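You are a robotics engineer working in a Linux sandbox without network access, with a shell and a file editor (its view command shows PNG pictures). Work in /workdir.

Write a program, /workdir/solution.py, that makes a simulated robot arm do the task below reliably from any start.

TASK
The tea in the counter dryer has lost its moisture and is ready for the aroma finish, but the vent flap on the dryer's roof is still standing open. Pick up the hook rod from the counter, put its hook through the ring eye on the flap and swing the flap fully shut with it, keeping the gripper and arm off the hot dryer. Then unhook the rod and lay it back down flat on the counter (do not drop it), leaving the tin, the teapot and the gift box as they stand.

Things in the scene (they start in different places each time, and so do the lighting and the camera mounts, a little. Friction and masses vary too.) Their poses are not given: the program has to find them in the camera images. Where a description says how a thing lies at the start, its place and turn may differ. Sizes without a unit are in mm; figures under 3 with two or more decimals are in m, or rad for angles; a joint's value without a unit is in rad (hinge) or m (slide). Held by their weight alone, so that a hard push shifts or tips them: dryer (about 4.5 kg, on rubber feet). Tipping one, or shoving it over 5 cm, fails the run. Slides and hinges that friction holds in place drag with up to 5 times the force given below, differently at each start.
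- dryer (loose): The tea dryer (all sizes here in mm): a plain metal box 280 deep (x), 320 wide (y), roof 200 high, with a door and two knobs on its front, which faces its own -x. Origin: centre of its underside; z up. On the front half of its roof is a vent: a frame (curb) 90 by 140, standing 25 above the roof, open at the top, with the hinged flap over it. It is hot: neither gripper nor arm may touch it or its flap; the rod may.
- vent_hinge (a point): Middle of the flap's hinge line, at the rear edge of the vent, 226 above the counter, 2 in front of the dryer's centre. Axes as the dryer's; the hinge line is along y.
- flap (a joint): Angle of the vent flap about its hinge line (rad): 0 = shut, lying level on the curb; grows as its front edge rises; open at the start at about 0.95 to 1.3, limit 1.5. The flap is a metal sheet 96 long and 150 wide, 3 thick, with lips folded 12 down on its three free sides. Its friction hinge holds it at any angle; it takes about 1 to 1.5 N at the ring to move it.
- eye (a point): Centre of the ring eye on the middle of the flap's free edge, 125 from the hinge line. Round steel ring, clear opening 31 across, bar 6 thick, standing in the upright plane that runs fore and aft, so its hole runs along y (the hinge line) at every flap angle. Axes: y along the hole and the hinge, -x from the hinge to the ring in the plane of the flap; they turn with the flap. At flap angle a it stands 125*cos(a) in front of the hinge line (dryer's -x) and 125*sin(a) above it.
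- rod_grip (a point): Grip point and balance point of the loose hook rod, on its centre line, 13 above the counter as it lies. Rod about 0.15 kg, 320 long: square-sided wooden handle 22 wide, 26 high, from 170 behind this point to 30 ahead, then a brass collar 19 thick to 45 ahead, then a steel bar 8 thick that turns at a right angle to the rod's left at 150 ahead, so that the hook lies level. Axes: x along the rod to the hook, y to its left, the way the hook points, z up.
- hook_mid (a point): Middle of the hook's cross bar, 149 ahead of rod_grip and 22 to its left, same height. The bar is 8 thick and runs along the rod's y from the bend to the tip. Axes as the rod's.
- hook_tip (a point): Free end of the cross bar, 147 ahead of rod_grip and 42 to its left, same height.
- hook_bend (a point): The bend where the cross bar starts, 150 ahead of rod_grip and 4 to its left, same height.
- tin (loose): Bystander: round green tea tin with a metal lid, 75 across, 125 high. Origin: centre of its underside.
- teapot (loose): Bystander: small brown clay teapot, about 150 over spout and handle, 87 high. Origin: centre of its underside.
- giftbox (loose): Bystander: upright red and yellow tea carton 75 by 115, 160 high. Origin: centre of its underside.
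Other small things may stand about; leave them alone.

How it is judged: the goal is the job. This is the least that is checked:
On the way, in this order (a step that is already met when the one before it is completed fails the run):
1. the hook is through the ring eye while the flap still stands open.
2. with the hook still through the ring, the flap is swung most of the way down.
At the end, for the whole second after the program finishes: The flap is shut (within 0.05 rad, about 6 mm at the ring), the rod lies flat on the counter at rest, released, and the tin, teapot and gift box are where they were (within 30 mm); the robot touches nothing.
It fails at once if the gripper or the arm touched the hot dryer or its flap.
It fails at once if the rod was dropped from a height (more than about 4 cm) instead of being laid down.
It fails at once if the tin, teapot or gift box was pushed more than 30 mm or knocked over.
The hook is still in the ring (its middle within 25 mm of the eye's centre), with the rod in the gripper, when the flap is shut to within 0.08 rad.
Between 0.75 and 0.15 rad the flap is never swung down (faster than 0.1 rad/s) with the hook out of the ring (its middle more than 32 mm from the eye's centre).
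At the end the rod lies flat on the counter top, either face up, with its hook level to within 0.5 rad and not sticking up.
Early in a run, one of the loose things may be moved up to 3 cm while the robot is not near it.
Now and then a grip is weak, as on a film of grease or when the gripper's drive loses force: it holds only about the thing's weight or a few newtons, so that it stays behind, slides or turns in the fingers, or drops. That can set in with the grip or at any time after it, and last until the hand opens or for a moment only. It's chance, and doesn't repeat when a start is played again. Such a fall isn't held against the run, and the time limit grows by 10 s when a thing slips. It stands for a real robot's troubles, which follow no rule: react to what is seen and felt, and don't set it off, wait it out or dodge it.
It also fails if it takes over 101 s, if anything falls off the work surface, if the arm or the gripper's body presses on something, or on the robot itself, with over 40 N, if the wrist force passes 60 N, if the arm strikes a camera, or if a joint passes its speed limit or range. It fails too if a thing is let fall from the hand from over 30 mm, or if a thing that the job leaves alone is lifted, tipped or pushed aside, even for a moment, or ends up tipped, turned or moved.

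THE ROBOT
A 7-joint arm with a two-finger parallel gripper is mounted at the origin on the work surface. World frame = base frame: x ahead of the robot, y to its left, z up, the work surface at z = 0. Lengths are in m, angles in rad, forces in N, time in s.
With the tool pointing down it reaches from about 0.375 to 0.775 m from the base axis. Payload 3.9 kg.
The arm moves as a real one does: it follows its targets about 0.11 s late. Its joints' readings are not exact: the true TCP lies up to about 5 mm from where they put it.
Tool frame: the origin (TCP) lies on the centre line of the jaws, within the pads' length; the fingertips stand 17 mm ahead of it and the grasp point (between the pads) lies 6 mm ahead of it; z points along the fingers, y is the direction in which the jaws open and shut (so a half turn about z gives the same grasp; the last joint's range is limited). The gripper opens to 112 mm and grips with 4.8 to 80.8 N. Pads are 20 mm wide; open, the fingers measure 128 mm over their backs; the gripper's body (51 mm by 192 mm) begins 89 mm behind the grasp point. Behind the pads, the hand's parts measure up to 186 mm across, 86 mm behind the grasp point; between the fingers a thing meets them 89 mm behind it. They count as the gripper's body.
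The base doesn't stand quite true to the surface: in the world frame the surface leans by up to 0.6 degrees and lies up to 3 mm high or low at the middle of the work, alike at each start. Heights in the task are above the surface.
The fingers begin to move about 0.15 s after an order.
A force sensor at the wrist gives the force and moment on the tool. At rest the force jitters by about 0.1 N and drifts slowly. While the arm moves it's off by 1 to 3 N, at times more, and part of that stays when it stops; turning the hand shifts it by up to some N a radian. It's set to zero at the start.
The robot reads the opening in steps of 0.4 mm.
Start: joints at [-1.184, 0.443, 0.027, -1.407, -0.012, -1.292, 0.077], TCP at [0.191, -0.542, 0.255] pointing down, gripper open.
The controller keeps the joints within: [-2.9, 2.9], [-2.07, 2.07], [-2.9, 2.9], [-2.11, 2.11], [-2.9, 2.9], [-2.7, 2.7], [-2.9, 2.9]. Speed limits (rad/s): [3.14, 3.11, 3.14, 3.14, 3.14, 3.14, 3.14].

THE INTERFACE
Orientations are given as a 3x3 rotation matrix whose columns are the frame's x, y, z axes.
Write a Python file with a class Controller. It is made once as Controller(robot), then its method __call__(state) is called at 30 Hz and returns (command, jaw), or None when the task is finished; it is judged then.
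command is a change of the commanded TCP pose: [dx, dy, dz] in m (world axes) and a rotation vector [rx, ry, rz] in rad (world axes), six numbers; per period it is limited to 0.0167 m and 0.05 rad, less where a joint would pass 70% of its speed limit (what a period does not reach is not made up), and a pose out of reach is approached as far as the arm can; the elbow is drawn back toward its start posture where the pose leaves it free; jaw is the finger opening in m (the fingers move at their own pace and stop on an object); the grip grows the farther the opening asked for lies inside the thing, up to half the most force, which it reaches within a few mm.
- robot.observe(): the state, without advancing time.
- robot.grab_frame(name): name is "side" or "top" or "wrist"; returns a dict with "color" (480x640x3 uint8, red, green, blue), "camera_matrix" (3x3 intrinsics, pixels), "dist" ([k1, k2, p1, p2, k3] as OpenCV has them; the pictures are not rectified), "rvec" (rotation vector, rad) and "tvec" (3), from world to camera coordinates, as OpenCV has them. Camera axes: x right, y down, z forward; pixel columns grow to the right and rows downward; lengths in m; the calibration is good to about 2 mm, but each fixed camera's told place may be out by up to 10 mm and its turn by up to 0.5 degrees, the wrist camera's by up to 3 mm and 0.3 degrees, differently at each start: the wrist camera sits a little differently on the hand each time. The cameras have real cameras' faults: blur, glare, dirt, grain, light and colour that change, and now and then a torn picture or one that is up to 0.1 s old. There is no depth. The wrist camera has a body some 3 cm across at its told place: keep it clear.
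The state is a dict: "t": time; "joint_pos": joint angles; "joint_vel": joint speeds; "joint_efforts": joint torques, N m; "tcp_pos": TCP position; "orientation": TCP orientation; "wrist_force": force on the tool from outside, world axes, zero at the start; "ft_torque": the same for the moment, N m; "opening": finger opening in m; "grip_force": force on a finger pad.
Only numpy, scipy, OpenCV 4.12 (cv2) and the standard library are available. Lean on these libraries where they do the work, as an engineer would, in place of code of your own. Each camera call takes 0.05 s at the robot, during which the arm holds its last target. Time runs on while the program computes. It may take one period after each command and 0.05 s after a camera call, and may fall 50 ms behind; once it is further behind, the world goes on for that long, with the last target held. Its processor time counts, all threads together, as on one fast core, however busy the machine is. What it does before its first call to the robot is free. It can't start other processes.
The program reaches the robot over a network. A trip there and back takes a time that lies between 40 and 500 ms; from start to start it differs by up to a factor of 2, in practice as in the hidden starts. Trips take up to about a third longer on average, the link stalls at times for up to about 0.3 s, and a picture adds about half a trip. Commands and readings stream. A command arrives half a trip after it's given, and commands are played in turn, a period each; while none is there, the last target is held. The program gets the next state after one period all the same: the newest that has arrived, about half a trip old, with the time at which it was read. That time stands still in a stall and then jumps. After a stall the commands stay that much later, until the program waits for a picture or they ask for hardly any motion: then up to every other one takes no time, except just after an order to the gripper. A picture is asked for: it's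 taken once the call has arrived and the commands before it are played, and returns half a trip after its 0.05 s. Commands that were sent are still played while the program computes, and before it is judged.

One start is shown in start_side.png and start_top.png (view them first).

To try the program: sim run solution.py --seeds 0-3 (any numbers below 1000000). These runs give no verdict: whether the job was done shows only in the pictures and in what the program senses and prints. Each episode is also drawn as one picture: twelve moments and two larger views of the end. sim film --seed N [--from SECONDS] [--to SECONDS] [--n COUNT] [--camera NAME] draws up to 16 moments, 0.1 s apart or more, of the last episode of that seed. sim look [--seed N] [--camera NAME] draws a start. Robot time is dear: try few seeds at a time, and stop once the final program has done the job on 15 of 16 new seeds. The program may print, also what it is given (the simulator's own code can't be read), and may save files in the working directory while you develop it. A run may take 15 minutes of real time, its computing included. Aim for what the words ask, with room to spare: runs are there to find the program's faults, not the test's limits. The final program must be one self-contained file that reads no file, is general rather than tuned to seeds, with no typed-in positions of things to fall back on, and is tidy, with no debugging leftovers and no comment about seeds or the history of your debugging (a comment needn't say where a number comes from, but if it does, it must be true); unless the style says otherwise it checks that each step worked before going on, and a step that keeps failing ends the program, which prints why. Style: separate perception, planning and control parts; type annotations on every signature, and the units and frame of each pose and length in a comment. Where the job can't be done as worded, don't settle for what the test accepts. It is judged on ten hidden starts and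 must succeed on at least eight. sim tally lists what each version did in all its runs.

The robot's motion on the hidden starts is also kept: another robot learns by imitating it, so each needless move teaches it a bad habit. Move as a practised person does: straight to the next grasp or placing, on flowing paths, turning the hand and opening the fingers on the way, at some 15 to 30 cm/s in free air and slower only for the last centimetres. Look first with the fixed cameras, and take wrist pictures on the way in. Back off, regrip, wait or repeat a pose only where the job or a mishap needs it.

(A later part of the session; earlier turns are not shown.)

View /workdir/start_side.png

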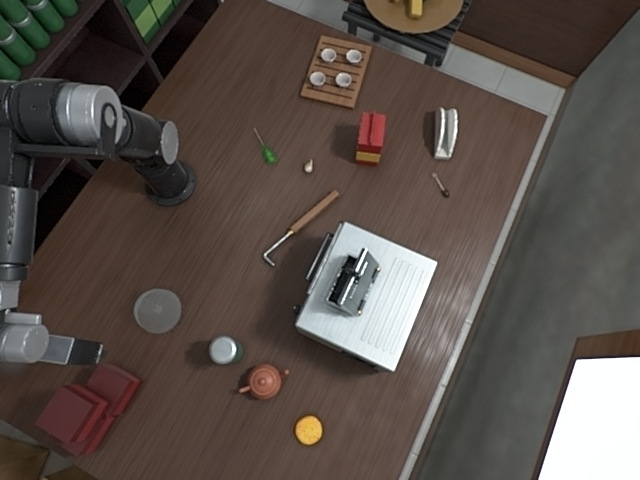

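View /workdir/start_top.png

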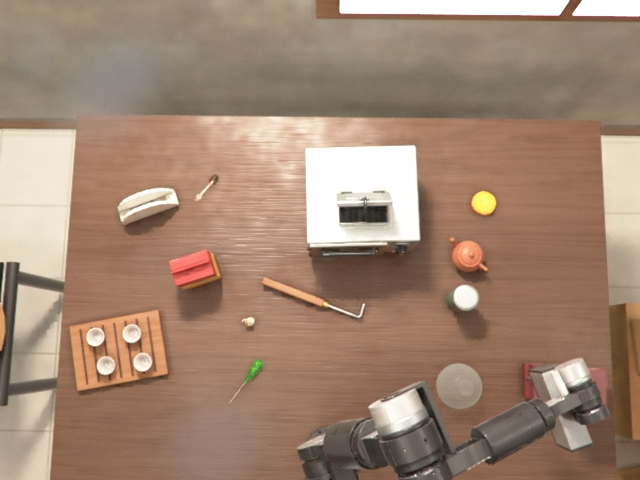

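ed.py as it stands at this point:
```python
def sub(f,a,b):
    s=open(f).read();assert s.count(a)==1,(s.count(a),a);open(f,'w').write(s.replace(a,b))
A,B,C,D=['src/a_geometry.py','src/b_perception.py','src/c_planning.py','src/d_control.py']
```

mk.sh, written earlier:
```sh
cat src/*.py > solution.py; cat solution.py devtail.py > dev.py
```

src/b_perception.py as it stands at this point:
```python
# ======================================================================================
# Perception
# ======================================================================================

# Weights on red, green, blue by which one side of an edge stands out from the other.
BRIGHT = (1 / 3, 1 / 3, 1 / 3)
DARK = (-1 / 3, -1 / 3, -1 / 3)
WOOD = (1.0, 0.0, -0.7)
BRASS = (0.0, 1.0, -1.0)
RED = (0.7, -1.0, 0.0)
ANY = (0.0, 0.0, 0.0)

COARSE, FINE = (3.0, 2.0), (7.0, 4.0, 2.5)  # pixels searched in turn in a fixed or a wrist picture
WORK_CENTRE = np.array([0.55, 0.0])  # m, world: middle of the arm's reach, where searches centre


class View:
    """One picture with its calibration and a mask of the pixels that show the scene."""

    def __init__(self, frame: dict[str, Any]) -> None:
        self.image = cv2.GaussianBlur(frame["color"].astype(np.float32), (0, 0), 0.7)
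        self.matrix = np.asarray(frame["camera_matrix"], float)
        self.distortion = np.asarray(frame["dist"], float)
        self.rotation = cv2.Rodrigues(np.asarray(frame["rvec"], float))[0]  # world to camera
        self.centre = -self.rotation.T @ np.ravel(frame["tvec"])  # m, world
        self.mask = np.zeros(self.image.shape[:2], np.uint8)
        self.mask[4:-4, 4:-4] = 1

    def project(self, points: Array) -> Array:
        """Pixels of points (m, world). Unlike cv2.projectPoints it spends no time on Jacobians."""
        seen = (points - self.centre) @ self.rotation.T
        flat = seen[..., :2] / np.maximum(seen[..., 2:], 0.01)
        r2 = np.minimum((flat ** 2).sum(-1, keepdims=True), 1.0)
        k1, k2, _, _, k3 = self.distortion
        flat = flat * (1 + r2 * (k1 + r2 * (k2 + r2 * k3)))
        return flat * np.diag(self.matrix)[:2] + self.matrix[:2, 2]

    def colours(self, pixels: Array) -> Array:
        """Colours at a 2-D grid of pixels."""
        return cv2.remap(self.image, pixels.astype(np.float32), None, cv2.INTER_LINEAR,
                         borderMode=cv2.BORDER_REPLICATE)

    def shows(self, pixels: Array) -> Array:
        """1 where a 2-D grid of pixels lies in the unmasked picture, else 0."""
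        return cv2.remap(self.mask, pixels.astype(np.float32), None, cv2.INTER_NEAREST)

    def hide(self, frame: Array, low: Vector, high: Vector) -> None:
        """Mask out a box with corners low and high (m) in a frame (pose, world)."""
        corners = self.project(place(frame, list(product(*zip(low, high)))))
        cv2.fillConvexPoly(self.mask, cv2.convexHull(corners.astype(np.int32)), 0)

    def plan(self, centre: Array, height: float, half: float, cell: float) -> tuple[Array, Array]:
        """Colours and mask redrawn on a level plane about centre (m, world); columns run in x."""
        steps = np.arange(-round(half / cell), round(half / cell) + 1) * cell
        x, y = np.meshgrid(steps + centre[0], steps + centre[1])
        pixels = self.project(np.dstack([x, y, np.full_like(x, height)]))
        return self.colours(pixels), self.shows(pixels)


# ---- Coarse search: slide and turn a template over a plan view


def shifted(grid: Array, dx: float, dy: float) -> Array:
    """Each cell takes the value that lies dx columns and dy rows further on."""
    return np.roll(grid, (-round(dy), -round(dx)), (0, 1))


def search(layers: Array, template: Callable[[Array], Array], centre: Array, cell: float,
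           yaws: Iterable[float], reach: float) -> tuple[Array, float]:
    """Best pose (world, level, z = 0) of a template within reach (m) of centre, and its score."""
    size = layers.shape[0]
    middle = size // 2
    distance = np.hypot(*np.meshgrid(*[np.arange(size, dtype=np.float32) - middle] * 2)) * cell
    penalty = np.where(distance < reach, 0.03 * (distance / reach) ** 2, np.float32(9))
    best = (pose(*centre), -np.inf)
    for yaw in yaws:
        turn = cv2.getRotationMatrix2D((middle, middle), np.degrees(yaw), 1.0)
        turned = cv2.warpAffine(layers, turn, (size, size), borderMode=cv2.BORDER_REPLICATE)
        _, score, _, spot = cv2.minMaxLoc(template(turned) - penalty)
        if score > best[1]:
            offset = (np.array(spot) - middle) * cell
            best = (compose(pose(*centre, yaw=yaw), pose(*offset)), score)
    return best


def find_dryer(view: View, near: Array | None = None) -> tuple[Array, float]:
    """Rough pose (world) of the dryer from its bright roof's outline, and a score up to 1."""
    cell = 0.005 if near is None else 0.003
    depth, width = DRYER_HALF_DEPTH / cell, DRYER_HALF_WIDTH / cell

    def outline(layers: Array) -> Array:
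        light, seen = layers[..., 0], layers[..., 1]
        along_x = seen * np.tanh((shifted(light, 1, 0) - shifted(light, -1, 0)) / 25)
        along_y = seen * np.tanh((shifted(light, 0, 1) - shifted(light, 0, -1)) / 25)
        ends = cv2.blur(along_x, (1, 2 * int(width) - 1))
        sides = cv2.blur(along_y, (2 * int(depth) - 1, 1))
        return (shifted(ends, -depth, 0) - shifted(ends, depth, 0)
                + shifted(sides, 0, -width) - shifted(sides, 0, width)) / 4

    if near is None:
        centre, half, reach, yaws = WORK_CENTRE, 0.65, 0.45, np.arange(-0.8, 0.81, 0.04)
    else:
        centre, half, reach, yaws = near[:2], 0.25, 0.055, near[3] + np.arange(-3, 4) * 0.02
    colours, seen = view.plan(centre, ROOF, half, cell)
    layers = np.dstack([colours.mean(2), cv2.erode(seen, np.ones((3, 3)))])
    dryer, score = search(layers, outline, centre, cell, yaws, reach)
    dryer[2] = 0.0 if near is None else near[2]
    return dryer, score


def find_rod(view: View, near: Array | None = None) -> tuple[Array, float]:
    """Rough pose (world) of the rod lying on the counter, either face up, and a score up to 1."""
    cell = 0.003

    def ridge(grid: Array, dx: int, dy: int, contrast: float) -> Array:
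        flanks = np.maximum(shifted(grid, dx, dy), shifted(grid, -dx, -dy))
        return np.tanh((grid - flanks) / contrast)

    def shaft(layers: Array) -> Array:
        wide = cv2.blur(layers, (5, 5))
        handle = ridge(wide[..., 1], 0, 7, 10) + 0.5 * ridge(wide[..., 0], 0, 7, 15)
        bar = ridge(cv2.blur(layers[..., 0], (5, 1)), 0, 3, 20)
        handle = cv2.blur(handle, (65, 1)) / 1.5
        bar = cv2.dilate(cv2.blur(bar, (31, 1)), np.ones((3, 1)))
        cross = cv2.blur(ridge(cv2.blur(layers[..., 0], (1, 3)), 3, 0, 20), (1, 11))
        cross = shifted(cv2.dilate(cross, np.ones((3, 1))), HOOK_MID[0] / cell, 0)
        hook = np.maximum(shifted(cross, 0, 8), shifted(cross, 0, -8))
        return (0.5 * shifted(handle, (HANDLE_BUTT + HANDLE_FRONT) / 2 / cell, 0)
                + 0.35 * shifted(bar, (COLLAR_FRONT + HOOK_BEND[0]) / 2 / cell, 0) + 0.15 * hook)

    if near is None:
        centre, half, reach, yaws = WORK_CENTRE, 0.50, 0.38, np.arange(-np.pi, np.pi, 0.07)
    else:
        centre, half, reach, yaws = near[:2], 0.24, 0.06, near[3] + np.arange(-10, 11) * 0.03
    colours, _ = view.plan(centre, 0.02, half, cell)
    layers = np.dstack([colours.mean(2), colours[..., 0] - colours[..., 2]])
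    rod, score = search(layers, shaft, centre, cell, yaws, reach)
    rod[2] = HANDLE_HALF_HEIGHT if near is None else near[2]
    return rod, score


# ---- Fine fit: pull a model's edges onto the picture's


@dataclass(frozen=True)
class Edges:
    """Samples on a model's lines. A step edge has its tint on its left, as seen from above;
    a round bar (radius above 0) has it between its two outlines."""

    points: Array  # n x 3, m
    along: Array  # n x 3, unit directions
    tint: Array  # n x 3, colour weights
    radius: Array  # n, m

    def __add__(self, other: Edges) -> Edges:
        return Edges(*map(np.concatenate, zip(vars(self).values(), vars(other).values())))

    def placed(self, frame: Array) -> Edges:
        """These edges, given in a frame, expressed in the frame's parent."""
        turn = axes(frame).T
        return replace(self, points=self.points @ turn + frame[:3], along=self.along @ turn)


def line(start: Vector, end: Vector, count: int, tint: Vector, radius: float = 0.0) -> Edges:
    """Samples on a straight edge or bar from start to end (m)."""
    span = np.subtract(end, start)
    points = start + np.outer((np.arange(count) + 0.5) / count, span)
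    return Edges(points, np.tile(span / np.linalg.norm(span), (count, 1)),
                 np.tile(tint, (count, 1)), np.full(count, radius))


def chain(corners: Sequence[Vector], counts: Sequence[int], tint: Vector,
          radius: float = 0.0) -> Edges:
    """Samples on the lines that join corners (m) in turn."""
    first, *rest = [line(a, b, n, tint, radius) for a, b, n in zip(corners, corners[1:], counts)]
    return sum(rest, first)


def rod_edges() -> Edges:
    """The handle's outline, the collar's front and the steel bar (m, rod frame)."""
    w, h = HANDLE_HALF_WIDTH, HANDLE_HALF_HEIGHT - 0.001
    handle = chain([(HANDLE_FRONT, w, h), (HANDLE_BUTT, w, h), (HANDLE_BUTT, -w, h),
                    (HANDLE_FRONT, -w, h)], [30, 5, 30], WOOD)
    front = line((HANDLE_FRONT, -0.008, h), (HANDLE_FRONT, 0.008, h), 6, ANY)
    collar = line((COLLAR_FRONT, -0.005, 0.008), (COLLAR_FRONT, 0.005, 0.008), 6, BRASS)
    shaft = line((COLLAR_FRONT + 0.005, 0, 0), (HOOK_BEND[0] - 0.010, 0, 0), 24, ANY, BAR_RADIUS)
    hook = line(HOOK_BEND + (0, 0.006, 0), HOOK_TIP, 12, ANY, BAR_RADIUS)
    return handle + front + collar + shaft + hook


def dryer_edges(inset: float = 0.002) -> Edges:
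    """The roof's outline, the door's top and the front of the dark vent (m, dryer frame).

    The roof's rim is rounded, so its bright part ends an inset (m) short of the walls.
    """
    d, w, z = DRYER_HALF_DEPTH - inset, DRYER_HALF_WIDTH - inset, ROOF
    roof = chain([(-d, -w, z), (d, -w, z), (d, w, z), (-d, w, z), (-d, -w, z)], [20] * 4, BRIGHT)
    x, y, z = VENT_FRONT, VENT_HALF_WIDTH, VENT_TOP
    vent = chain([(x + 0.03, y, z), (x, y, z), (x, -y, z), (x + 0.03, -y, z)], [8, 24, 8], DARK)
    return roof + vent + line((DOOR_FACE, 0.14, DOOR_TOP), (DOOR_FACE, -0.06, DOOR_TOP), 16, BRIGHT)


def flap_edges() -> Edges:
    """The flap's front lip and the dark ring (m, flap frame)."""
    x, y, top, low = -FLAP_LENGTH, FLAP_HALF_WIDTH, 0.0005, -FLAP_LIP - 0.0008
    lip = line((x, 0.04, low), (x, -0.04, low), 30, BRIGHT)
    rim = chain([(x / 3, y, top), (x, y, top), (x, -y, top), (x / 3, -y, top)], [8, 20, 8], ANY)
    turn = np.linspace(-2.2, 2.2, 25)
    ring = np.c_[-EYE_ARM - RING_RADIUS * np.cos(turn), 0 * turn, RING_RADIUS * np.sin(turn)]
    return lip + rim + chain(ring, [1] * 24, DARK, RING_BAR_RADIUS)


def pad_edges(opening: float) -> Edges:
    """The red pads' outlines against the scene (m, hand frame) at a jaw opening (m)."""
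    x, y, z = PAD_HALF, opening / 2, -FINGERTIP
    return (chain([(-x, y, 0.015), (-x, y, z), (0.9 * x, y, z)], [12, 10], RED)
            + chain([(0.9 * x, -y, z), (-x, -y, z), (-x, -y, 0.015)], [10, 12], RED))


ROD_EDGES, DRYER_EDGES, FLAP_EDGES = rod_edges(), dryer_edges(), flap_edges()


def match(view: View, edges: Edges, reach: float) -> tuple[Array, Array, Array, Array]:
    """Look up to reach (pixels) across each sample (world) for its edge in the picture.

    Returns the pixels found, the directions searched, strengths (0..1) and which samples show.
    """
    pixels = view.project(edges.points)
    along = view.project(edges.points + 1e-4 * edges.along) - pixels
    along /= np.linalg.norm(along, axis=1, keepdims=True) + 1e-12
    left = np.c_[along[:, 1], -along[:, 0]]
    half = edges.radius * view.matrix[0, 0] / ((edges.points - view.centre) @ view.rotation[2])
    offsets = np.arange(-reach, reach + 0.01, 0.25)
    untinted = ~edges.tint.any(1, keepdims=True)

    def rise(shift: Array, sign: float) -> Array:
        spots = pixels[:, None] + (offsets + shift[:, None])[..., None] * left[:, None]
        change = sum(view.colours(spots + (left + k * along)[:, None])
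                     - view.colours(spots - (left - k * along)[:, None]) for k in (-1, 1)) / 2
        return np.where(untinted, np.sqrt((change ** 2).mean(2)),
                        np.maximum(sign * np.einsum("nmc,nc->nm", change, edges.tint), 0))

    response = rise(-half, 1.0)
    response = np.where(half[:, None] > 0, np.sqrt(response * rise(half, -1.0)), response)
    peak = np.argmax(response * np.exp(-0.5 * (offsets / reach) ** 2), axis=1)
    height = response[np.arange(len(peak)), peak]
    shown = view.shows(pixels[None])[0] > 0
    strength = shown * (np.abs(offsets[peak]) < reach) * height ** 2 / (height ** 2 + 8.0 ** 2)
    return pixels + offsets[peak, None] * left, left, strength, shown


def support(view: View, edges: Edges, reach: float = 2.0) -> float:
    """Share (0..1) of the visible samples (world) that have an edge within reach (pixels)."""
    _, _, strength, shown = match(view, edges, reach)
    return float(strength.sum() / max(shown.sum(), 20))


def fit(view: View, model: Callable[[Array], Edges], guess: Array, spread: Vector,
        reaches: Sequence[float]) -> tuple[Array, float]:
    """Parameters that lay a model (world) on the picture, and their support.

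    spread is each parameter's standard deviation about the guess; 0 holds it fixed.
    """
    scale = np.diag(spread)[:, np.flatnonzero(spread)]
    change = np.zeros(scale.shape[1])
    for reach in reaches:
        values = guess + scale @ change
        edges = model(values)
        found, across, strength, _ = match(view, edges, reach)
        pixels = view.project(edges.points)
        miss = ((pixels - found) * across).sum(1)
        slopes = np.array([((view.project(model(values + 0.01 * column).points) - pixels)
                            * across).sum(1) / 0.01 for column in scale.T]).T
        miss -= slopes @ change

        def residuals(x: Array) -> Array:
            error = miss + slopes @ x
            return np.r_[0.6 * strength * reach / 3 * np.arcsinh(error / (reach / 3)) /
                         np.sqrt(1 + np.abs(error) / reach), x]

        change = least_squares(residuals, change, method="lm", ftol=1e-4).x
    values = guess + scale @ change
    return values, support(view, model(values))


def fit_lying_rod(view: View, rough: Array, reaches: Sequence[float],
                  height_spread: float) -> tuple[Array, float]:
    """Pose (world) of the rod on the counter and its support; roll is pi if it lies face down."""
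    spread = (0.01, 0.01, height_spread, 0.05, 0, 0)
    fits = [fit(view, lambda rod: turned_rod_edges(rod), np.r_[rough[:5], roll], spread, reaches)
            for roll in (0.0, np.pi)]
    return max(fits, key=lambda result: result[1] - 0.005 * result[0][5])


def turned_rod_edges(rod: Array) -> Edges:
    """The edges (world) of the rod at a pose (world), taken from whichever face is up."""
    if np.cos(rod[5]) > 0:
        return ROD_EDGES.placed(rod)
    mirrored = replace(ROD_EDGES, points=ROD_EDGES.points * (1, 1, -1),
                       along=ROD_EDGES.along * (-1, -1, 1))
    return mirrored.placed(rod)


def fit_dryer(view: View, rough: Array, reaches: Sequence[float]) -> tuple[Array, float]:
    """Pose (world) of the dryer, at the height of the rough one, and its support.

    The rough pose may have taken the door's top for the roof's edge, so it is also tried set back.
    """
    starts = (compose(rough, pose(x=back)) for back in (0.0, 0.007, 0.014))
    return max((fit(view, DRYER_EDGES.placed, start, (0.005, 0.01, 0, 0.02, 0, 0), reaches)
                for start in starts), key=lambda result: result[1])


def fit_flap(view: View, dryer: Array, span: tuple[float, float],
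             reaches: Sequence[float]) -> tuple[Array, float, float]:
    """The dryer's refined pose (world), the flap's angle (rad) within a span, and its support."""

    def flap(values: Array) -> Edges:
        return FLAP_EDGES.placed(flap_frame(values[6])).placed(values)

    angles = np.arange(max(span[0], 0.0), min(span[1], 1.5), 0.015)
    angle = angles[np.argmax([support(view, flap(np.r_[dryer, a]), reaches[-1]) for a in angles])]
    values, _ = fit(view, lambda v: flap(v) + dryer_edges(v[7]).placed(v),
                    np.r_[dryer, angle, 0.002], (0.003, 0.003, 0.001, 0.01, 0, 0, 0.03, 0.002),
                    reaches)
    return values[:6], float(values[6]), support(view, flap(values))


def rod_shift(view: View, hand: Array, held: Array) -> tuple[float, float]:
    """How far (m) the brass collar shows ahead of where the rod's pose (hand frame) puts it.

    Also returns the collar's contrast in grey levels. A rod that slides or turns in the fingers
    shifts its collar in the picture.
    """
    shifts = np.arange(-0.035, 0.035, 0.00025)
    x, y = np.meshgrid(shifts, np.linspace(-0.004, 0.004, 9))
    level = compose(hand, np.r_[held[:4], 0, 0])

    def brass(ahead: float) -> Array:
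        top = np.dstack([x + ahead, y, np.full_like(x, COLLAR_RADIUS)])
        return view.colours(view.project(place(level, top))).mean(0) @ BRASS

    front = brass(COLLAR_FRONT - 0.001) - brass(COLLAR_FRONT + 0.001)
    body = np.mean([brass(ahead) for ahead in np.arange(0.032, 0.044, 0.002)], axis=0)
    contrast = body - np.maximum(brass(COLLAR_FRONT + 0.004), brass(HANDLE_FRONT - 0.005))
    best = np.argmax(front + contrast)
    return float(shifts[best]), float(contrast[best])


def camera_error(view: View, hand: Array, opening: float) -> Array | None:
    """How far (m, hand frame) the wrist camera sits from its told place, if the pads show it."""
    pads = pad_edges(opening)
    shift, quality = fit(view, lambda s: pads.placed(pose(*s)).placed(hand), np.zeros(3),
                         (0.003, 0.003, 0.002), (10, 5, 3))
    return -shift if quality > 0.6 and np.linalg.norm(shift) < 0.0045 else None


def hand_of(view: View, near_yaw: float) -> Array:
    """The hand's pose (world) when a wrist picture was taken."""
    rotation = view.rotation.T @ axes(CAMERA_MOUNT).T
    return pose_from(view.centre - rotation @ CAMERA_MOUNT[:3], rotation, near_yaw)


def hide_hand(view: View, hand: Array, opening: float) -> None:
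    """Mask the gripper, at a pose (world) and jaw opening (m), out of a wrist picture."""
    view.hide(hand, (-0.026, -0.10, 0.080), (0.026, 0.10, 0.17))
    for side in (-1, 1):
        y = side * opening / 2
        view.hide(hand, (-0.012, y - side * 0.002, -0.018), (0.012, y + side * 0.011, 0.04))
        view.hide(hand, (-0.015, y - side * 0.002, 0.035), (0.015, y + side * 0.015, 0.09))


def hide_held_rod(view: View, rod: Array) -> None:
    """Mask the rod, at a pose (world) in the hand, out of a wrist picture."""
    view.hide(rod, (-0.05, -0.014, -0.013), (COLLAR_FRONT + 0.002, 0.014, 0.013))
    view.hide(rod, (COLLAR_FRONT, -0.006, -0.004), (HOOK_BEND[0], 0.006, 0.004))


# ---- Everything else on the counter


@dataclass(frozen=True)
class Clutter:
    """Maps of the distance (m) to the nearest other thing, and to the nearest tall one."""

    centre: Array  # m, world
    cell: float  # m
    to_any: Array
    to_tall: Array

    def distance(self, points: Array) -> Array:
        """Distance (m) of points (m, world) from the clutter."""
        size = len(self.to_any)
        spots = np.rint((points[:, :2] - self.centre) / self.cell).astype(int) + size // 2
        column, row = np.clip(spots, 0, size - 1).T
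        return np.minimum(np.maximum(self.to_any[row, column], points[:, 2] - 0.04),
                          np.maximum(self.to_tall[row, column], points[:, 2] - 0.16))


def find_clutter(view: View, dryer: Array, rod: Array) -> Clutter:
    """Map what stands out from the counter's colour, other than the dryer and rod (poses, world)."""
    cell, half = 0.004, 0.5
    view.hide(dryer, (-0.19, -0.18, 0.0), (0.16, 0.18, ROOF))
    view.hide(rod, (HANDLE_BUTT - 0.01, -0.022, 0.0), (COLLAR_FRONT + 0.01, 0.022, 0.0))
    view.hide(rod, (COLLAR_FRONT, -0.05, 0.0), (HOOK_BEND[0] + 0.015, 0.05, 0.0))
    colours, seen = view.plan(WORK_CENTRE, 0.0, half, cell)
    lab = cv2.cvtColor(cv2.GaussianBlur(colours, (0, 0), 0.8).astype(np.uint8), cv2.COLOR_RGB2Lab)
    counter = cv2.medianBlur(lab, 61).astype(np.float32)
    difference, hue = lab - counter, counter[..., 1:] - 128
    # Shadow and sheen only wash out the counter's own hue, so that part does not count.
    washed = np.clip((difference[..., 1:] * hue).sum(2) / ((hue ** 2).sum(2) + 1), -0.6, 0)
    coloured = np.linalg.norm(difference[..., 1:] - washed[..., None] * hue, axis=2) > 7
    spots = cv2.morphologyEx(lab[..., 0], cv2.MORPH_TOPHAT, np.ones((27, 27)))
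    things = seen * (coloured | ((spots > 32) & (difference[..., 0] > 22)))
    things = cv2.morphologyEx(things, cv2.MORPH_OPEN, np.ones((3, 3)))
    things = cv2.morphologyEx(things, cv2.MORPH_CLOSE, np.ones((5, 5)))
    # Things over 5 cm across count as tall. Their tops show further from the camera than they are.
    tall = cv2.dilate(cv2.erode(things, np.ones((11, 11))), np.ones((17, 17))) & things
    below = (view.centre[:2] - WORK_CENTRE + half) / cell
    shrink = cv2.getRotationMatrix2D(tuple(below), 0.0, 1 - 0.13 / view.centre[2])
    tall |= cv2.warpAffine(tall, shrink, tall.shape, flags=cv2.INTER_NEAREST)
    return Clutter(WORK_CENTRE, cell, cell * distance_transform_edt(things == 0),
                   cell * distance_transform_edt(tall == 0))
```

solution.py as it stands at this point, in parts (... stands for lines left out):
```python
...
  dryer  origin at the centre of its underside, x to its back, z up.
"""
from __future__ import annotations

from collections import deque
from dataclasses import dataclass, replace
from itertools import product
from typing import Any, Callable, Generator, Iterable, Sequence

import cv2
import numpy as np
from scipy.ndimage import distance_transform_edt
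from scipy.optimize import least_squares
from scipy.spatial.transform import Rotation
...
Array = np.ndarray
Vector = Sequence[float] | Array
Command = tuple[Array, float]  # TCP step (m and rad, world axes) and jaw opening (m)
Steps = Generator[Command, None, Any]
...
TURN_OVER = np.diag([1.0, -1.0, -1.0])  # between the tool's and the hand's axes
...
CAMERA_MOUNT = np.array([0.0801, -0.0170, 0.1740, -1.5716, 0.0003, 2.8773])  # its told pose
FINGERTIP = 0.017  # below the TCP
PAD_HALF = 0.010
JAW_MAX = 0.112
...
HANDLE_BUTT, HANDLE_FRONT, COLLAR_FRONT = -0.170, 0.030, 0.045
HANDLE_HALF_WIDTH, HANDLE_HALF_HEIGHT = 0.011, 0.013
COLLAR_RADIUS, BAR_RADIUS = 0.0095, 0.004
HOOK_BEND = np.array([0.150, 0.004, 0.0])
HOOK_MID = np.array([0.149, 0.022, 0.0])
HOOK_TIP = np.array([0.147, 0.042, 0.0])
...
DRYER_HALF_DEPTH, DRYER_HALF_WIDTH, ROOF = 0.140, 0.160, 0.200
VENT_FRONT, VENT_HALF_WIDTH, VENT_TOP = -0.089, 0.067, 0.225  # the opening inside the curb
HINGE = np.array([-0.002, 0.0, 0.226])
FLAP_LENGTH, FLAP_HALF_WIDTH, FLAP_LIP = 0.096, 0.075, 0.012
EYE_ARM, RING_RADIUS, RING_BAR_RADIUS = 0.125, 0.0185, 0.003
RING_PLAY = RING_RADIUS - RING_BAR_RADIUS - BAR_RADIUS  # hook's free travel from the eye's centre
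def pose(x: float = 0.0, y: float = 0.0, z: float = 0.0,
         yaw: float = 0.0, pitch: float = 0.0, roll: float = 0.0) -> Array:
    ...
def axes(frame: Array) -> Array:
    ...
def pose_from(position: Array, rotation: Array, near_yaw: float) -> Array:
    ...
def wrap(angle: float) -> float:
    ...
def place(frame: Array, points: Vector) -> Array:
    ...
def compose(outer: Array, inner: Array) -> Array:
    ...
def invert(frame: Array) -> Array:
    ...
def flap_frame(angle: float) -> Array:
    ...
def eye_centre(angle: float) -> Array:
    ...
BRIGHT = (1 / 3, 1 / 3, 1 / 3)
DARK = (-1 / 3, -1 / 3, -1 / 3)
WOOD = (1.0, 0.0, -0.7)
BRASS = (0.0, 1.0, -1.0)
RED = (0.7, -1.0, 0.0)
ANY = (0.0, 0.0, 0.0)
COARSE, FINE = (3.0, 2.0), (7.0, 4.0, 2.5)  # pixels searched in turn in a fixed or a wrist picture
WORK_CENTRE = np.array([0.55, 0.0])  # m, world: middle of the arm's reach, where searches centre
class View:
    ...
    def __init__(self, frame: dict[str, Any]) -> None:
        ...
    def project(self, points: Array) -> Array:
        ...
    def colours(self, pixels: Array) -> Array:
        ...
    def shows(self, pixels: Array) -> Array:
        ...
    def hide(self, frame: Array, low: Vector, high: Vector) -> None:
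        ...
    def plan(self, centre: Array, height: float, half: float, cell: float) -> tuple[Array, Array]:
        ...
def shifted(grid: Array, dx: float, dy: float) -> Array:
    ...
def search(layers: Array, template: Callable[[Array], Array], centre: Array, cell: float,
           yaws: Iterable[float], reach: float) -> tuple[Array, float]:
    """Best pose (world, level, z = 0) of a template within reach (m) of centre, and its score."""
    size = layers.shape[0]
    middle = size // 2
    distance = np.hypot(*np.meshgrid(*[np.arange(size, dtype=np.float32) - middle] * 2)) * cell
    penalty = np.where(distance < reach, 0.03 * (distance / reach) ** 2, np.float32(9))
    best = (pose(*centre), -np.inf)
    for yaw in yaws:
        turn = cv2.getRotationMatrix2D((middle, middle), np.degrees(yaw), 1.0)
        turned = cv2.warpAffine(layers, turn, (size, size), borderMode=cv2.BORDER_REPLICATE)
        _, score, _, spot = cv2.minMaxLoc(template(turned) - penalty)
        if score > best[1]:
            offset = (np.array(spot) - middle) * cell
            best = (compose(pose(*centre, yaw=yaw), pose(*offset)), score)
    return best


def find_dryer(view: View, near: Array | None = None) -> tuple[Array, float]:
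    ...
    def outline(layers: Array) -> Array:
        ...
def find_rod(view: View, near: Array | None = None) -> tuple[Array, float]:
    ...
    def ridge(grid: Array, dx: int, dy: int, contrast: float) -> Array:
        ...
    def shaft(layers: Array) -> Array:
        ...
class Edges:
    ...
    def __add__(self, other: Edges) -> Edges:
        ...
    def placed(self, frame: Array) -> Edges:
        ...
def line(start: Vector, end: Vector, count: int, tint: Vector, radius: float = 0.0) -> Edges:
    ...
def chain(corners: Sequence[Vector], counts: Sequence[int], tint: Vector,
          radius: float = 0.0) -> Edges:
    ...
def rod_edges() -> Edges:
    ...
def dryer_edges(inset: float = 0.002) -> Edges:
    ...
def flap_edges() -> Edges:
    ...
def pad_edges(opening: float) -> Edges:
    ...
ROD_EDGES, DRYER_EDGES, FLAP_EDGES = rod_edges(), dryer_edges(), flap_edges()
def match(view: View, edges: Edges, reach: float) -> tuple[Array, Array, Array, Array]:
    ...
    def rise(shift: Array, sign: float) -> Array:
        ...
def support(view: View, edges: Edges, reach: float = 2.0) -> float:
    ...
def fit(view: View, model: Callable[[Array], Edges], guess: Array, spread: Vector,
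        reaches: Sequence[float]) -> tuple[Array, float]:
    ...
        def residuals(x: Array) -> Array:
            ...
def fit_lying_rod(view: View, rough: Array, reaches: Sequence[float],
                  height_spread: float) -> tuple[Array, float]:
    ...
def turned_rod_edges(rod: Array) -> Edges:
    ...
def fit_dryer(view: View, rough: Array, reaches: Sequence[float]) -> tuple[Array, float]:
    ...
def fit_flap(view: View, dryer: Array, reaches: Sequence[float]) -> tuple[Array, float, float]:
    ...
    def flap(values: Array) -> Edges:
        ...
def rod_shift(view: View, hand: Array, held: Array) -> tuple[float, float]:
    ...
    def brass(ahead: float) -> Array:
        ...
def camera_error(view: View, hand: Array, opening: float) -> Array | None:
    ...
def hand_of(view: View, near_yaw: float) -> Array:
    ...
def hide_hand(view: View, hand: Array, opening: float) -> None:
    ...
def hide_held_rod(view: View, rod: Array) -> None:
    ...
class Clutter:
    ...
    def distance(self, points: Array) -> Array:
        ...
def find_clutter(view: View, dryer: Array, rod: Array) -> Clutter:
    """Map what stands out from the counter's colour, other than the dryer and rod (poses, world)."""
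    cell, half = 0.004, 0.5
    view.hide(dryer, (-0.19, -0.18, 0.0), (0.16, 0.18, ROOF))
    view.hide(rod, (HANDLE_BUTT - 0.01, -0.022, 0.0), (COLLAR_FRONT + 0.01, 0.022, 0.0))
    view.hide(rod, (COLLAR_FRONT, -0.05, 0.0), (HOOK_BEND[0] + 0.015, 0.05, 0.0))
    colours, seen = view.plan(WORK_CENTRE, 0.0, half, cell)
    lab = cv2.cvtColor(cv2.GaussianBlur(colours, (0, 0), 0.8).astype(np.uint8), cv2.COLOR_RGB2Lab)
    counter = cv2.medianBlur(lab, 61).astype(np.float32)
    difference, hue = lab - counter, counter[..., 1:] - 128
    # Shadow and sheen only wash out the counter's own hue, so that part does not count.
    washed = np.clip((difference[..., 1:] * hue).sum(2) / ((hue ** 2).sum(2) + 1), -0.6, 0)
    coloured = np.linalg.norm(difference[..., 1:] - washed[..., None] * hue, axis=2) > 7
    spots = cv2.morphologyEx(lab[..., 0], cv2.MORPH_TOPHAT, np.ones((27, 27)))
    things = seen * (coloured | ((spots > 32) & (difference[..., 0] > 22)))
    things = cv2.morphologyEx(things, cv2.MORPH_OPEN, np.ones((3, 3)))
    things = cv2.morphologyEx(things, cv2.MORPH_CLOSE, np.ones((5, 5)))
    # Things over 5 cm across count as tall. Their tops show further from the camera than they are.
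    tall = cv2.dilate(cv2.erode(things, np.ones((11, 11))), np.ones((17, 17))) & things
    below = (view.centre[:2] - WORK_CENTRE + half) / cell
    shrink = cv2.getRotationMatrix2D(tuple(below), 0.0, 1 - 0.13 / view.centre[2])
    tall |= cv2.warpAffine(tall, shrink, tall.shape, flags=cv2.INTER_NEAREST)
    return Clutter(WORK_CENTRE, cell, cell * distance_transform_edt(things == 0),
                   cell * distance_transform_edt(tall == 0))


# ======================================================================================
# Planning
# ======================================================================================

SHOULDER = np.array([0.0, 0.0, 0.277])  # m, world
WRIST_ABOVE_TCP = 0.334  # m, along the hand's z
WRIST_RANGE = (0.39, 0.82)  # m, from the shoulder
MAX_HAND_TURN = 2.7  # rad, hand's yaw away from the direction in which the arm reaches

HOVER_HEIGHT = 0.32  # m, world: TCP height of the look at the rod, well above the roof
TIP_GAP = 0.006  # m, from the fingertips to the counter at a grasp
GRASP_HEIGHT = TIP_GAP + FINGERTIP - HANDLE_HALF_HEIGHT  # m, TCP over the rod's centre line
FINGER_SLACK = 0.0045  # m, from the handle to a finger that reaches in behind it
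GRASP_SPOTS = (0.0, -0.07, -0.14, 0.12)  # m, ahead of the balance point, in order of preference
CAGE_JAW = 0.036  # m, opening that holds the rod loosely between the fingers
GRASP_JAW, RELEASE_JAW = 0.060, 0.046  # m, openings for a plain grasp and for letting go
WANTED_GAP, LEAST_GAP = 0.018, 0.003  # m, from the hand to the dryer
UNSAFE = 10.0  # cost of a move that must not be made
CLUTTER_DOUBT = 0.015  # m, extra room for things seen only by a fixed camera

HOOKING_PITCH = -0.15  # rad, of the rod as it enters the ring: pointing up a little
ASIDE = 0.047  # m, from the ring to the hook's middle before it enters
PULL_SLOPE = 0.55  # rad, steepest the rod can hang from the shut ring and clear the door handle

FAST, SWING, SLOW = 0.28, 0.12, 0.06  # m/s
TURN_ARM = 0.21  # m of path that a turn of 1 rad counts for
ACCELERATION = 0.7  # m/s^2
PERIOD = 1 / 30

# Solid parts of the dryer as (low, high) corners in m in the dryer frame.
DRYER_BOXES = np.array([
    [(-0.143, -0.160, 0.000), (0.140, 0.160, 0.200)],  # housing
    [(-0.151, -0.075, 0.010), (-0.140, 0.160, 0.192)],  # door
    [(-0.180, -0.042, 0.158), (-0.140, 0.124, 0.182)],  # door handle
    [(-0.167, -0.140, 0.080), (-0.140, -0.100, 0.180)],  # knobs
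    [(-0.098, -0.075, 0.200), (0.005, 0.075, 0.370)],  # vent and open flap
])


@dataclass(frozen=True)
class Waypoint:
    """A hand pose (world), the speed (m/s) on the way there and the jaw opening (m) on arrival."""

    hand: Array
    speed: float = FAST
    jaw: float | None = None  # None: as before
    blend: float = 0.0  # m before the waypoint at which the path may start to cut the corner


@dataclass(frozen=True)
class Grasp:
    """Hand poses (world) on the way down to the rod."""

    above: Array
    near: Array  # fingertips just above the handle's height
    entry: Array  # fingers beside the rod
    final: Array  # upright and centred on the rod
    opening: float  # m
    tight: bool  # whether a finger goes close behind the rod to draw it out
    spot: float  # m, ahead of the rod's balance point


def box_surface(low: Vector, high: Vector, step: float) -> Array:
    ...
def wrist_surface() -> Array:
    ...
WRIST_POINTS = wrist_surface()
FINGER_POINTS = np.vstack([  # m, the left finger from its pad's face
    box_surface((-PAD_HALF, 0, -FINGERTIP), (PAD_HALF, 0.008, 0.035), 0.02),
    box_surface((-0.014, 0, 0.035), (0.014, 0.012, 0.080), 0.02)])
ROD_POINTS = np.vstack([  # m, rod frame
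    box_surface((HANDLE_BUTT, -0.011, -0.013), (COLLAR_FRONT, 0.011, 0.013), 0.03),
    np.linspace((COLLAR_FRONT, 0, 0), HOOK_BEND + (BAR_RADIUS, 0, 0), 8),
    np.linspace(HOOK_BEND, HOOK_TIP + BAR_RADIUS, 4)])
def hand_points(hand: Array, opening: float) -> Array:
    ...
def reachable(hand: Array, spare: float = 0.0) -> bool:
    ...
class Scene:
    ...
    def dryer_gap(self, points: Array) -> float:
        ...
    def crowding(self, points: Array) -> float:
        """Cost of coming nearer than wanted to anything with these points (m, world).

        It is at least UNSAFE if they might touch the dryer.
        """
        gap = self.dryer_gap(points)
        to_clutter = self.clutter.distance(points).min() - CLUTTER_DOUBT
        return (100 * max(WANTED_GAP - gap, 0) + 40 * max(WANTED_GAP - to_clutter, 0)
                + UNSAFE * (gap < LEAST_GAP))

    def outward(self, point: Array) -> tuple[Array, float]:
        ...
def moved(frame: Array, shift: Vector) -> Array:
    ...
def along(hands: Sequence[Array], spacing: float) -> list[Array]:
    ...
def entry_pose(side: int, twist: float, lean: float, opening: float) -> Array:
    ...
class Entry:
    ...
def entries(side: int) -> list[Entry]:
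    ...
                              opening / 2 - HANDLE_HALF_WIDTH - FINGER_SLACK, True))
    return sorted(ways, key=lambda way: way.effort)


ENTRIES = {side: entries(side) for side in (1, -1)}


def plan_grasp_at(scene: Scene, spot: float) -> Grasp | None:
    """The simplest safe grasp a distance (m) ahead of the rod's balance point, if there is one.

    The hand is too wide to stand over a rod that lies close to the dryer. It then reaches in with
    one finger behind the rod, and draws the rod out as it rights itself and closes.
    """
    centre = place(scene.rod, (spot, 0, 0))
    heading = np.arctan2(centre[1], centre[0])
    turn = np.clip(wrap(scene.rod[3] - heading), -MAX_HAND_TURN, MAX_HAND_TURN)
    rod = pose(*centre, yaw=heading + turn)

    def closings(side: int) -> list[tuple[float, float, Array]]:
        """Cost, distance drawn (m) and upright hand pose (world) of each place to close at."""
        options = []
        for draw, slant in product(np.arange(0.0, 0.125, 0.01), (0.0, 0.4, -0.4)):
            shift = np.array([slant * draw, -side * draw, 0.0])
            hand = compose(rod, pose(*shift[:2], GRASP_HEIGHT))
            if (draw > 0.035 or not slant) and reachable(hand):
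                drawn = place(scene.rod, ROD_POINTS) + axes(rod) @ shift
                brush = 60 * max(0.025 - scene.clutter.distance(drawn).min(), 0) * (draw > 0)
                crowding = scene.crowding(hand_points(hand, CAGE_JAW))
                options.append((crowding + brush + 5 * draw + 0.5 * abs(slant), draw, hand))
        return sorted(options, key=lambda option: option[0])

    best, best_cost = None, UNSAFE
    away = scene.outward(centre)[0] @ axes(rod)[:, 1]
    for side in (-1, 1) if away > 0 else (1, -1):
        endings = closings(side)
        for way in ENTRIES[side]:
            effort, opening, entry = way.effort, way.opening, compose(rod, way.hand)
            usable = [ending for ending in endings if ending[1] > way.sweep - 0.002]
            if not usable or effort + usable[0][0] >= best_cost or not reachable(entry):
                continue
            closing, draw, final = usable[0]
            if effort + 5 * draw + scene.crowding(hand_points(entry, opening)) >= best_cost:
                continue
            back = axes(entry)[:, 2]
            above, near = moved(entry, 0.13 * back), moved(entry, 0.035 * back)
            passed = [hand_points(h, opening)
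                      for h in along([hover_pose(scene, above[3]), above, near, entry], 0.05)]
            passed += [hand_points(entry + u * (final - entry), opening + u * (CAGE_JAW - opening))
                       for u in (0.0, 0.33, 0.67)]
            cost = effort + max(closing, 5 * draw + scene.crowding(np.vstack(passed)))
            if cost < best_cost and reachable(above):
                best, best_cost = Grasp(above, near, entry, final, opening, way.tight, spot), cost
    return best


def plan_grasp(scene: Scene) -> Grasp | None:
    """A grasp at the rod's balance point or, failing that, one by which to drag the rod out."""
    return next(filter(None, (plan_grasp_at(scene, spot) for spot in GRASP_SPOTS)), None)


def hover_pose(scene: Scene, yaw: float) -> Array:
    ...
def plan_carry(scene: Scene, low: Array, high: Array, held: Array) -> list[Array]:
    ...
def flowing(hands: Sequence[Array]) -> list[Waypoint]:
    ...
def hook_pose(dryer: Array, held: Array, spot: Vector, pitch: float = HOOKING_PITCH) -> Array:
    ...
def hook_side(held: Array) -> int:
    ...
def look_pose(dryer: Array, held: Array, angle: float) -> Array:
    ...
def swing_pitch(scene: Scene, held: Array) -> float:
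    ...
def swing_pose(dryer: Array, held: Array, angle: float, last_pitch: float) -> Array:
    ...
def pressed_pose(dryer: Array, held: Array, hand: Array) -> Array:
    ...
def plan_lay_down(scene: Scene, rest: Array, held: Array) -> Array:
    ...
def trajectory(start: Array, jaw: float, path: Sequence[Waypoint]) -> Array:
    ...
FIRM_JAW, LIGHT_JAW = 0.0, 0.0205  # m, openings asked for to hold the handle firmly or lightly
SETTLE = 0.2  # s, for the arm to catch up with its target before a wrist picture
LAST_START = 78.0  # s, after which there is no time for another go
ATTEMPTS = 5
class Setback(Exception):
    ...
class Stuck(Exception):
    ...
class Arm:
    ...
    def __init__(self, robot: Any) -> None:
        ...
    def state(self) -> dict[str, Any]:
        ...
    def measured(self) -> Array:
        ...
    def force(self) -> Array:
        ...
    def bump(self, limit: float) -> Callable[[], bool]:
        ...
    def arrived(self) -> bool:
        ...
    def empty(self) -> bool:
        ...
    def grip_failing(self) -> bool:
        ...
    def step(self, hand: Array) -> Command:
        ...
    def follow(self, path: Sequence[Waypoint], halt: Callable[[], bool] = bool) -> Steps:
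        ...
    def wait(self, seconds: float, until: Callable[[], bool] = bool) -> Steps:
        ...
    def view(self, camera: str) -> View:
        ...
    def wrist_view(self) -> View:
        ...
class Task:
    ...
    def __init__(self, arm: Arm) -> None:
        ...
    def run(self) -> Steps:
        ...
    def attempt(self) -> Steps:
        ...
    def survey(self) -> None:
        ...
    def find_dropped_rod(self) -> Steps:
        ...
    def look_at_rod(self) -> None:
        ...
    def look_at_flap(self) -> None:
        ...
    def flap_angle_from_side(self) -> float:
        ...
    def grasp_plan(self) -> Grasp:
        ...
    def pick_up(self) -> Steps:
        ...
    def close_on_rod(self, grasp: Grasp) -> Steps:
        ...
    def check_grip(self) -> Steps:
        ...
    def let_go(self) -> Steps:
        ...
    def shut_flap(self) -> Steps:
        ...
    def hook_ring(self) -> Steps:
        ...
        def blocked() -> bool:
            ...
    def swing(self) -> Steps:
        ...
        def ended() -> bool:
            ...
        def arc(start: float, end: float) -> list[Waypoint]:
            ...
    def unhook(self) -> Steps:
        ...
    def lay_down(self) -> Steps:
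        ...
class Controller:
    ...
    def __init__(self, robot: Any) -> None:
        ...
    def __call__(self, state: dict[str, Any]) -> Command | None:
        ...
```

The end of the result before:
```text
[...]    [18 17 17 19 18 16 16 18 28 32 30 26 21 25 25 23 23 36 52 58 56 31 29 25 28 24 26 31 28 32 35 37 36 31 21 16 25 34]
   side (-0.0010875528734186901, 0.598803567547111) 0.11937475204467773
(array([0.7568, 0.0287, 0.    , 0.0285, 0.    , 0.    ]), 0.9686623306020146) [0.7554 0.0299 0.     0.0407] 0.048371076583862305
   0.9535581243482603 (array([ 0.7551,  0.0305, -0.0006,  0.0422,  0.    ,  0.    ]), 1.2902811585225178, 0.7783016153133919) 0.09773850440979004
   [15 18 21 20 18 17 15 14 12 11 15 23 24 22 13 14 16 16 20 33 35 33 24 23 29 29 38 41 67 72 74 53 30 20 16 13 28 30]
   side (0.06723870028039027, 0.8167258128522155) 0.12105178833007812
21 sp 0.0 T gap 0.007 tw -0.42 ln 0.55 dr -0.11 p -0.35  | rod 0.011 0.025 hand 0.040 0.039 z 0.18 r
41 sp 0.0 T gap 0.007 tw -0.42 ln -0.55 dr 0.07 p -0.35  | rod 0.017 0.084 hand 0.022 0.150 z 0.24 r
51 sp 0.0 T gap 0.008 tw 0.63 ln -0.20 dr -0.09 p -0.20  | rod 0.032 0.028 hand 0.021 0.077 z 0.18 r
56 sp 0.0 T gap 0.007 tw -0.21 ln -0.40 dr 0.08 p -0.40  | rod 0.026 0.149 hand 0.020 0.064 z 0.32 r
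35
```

```bash
cd /workdir; python3 - <<'E'
from ed import *
sub(C,"        return (100 * max(WANTED_GAP - gap, 0) + 40 * max(WANTED_GAP - to_clutter, 0)\n                + UNSAFE * (gap < LEAST_GAP))","        return (3 * max(1 - gap / WANTED_GAP, 0) ** 2 + 60 * max(WANTED_GAP - gap, 0)\n                + 40 * max(WANTED_GAP - to_clutter, 0) + UNSAFE * (gap < LEAST_GAP))")
sub(C,"    spot: float  # m, ahead of the rod's balance point\n","    spot: float  # m, ahead of the rod's balance point\n    cost: float\n")
sub(C,'''def plan_grasp_at(scene: Scene, spot: float) -> Grasp | None:
    """The simplest safe grasp a distance (m) ahead of the rod's balance point, if there is one.
''','''def plan_grasp_at(scene: Scene, spot: float, best_cost: float) -> Grasp | None:
    """The simplest grasp a distance (m) ahead of the rod's balance point that beats a cost, if any.
''')
sub(C,"    best, best_cost = None, UNSAFE\n","    best = None\n")
sub(C,"best, best_cost = Grasp(above, near, entry, final, opening, way.tight, spot), cost","best = Grasp(above, near, entry, final, opening, way.tight, spot, cost)\n                best_cost = cost")
sub(C,'''    """A grasp at the rod's balance point or, failing that, one by which to drag the rod out."""
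    return next(filter(None, (plan_grasp_at(scene, spot) for spot in GRASP_SPOTS)), None)
''','''    """A grasp at the rod's balance point or, if that is much worse, one to drag the rod out by."""
    best = plan_grasp_at(scene, 0.0, UNSAFE)
    to_beat = best.cost - REGRIP if best else UNSAFE
    for spot in DRAG_SPOTS:
        if to_beat > 1 and (grasp := plan_grasp_at(scene, spot, to_beat)):
            best, to_beat = grasp, grasp.cost
    return best
''')
sub(C,"GRASP_SPOTS = (0.0, -0.07, -0.14, 0.12)  # m, ahead of the balance point, in order of preference","DRAG_SPOTS = (-0.07, -0.14, 0.12)  # m, ahead of the balance point: where else to take hold")
sub(C,"UNSAFE = 10.0  # cost of a move that must not be made","REGRIP, UNSAFE = 1.0, 10.0  # costs of taking hold twice, and of a move that must not be made")
sub(B,'''           yaws: Iterable[float], reach: float) -> tuple[Array, float]:
    """Best pose (world, level, z = 0) of a template within reach (m) of centre, and its score."""''','''           yaws: Array, reach: float) -> tuple[Array, float]:
    """Best pose (world, level, z = 0) of a template within reach (m) of centre, and its score.

    Near ties go to the middle of the range searched.
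    """''')
sub(B,'''    for yaw in yaws:
        turn = cv2''','''    for yaw, off_middle in zip(yaws, np.linspace(-1, 1, len(yaws))):
        turn = cv2''')
sub(B,"template(turned) - penalty)","template(turned) - penalty - 0.03 * float(off_middle) ** 2)")
sub(B,"(0.005, 0.01, 0, 0.02, 0, 0)","(0.005, 0.01, 0, 0.012, 0, 0)")
sub(A,"Generator, Iterable, Sequence","Generator, Sequence")
E
python3 t2.py | awk '/NONE/ || / gap 0.00/ || / gap 0.01[012]/ || !/sp 0.0 / {print}' | cut -c1-100; touch VERIFY; sh mk.sh; for s in 14 54 21; do sim run dev.py --seeds $s --film > o$s.txt & done; wait; cat o14.txt o54.txt o21.txt
```

```text
0 sp 0.12 T gap 0.019 tw 0.00 ln -0.00 dr -0.03 p -0.25  | rod 0.029 0.084 hand 0.019 0.082 z 0.18 r
9 sp -0.07 T gap 0.017 tw 0.21 ln -0.00 dr 0.04 p -0.40  | rod 0.023 0.072 hand 0.021 0.064 z 0.32 r
14 sp -0.07 T gap 0.016 tw -0.84 ln -0.55 dr 0.09 p -0.40  | rod 0.028 0.031 hand 0.024 0.133 z 0.32
21 sp 0.12 T gap 0.016 tw -0.21 ln 0.20 dr -0.07 p -0.35  | rod 0.038 0.051 hand 0.034 0.041 z 0.18 
24 sp 0.12 T gap 0.019 tw -0.21 ln 0.55 dr -0.09 p -0.20  | rod 0.040 0.072 hand 0.019 0.144 z 0.18 
35 sp -0.07 T gap 0.024 tw 0.00 ln -0.00 dr -0.04 p -0.40  | rod 0.013 0.040 hand 0.024 0.173 z 0.32
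39 sp -0.14 T gap 0.012 tw 0.21 ln -0.55 dr -0.10 p -0.25  | rod 0.020 0.045 hand 0.024 0.056 z 0.32
41 sp -0.07 T gap 0.016 tw 0.00 ln -0.00 dr 0.05 p -0.35  | rod 0.026 0.086 hand 0.022 0.109 z 0.32 
51 sp -0.14 T gap 0.022 tw 0.00 ln -0.00 dr -0.03 p -0.20  | rod 0.016 0.057 hand 0.022 0.174 z 0.18
54 sp -0.07 T gap 0.016 tw -0.84 ln -0.55 dr 0.09 p -0.35  | rod 0.026 0.040 hand 0.018 0.092 z 0.32
56 sp -0.07 T gap 0.020 tw -0.00 ln -0.00 dr 0.02 p -0.40  | rod 0.016 0.177 hand 0.020 0.123 z 0.32
seed 14: ran (41.65 s, 1.38 s of it while the program computed)
  peaks (forces smoothed over 0.04 s; joint_speed as a share of its limit): {'wrist_N': 10.51, 'joint_speed': 0.48}
  printed:
    logs/6_17892.pk
      find_dryer 0.97
      find_rod 0.77
      fit_dryer [0.7836 0.0053 0.     0.2271] 0.99
      fit_lying_rod [ 0.5781 -0.026   0.013   1.6422] 0.79
      plan_grasp spot -0.07 tight True w 0.112 entry [-0.84 -0.55] final [-0.07  0.08]
      camera_error [ 0.0015  0.     -0.0021]
      find_rod 0.72
      fit_lying_rod [ 0.5841 -0.0344  0.0135  1.6348] 0.80
      find_dryer 0.28
      fit_dryer [0.7869 0.     0.0005 0.2191] 0.78
      plan_grasp spot -0.07 tight True w 0.112 entry [-0.84 -0.55] final [-0.07  0.09]
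      find_rod 0.77
      close look [-0.0025 -0.0039  0.001 ]
      plan_grasp spot 0.0 tight False w 0.112 entry [ 0. -0.] final [0.   0.01]
      find_rod 0.99
      fit_lying_rod [ 0.4915 -0.0451  0.0126  1.6369] 0.90
      find_dryer 0.16
      fit_dryer [ 0.7753 -0.0071 -0.0004  0.2047] 0.72
      plan_grasp spot 0.0 tight False w 0.112 entry [ 0. -0.] final [0.   0.02]
      rod_shift 0.0000 34
      rod_shift 0.0000 28
      find_dryer 0.46
      fit_dryer [ 0.7742 -0.0025 -0.0004  0.205 ] 0.85
      fit_flap [ 0.7735 -0.0011 -0.0009  0.2049] a=1.259 0.77
      swing True drag 5.5 delay 0.72 t 28.5
      find_dryer 0.95
      fit_dryer [ 0.7704 -0.0043 -0.0009  0.2208] 0.70
      fit_flap [ 0.7704 -0.0043 -0.0009  0.2193] a=0.056 0.83
      plan_lay_down held [ 0.      0.     -0.0105  0.     -0.0971  0.    ] lean 0.10
    Done: the flap is shut and the rod lies on the counter.
      fit_dryer [ 0.774   0.0001 -0.0009  0.2045] 0.52
      fit_flap [ 0.773  -0.0018 -0.0014  0.2048] a=0.003 0.79
      fit_dryer [ 0.7802  0.0175 -0.0009  0.2065] 0.59
      fit_flap [ 0.7803  0.0176 -0.0006  0.2064] a=0.242 0.28
seed 14 drawn, picture: /workdir/pics/film_13_14.png
1 run
seed 54: ran (39.13 s, 1.42 s of it while the program computed)
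  peaks (forces smoothed over 0.04 s; joint_speed as a share of its limit): {'wrist_N': 6.89, 'joint_speed': 0.39}
  printed:
    logs/4_17889.pk
      find_dryer 0.95
      find_rod 0.99
      fit_dryer [ 0.7563 -0.0544  0.      0.068 ] 0.97
      fit_lying_rod [ 0.5586 -0.0479  0.013   1.3814] 0.95
      plan_grasp spot -0.14 tight True w 0.112 entry [-0.42 -0.4 ] final [-0.14  0.06]
      camera_error [ 0.     -0.0022  0.0004]
      find_rod 0.98
      fit_lying_rod [ 0.5553 -0.0375  0.0125  1.3679] 0.90
      find_dryer 0.27
      fit_dryer [ 0.7504 -0.065  -0.0005  0.0478] 0.78
      plan_grasp spot -0.14 tight True w 0.112 entry [-0.42 -0.55] final [-0.14  0.06]
      find_rod 0.57
      close look [-0.0013 -0.0044 -0.0002]
      plan_grasp spot 0.0 tight True w 0.112 entry [-0.21 -0.2 ] final [0.   0.05]
      find_rod 0.99
      fit_lying_rod [ 0.4975 -0.0194  0.0115  1.3656] 0.95
      find_dryer 0.18
      fit_dryer [ 0.7508 -0.0739 -0.0015  0.0417] 0.96
      plan_grasp spot 0.0 tight True w 0.112 entry [-0.21 -0.4 ] final [0.   0.05]
      find_rod 0.61
      close look [-0.0008 -0.0028 -0.0009]
      rod_shift -0.0075 24
      rod_shift -0.0005 16
      find_dryer 0.47
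      fit_dryer [ 0.7521 -0.0742 -0.0024  0.0348] 0.97
      fit_flap [ 0.7521 -0.0729 -0.003   0.0392] a=1.233 0.66
      swing True drag 3.5 delay 0.51 t 26.9
      find_dryer 0.96
      fit_dryer [ 0.7435 -0.07   -0.003   0.0514] 0.74
      fit_flap [ 0.7411 -0.0699 -0.003   0.0444] a=0.050 0.74
      plan_lay_down held [-0.0075  0.     -0.0104  0.     -0.064   0.    ] lean 0.06
    Done: the flap is shut and the rod lies on the counter.
      fit_dryer [ 0.7515 -0.0729 -0.003   0.0356] 0.53
      fit_flap [ 0.7503 -0.0736 -0.0034  0.0374] a=0.009 0.85
      fit_dryer [ 0.7506 -0.076  -0.003   0.0384] 0.47
      fit_flap [ 0.7498 -0.0751 -0.0036  0.0403] a=0.043 0.53
seed 54 drawn, picture: /workdir/pics/film_12_54.png
1 run
seed 21: ran (42.72 s, 1.22 s of it while the program computed)
  peaks (forces smoothed over 0.04 s; joint_speed as a share of its limit): {'wrist_N': 16.06, 'joint_speed': 0.44}
  printed:
    logs/5_17888.pk
      find_dryer 0.97
      find_rod 0.94
      fit_dryer [ 0.7609  0.0975  0.     -0.2465] 0.99
      fit_lying_rod [ 0.5663  0.2077  0.013  -1.9446] 0.93
      plan_grasp spot 0.0 tight True w 0.112 entry [ 0.84 -0.55] final [ 0.044 -0.11 ]
      camera_error [-0.0006 -0.0001 -0.0018]
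      find_rod 0.94
      fit_lying_rod [ 0.5552  0.1962  0.0103 -1.9535] 0.83
      find_dryer 0.21
      fit_dryer [ 0.7691  0.0796 -0.0027 -0.2585] 0.79
      plan_grasp spot 0.0 tight True w 0.112 entry [-0.21  0.55] final [ 0.036 -0.09 ]
      find_rod 0.76
      close look [ 0.0013 -0.0008 -0.0007]
      rod_shift 0.0343 1
      rod_shift 0.0330 1
    Poor grip at 12.1 s: taking hold again.
      plan_grasp spot 0.0 tight False w 0.088 entry [-0. -0.] final [0. 0.]
      find_rod 0.97
      fit_lying_rod [ 0.4819  0.236   0.0098 -2.1188] 0.98
      find_dryer 0.13
      fit_dryer [ 0.7689  0.0782 -0.0032 -0.2721] 0.93
      plan_grasp spot 0.0 tight True w 0.050 entry [ 0. -0.] final [0. 0.]
      find_rod 0.58
      close look [-0.0001 -0.0007 -0.0003]
      rod_shift 0.0003 36
      rod_shift 0.0003 18
      find_dryer 0.43
      fit_dryer [ 0.7719  0.0833 -0.0035 -0.2571] 0.97
      fit_flap [ 0.7718  0.084  -0.0039 -0.2545] a=1.172 0.60
      swing True drag 5.0 delay 0.54 t 29.2
      find_dryer 0.96
      fit_dryer [ 0.7647  0.0808 -0.0039 -0.2385] 0.71
      fit_flap [ 0.7623  0.0811 -0.0039 -0.2425] a=0.058 0.81
      plan_lay_down held [ 0.0003  0.     -0.0095  0.     -0.1307  0.    ] lean 0.13
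    Done: the flap is shut and the rod lies on the counter.
      fit_dryer [ 0.7833  0.0818 -0.0039 -0.2535] 0.53
      fit_flap [ 0.783   0.0816 -0.0038 -0.2533] a=0.004 0.51
      fit_dryer [ 0.7707  0.0802 -0.0039 -0.253 ] 0.49
      fit_flap [ 0.7695  0.0815 -0.004  -0.2534] a=0.047 0.51
seed 21 drawn, picture: /workdir/pics/film_11_21.png
1 run
```

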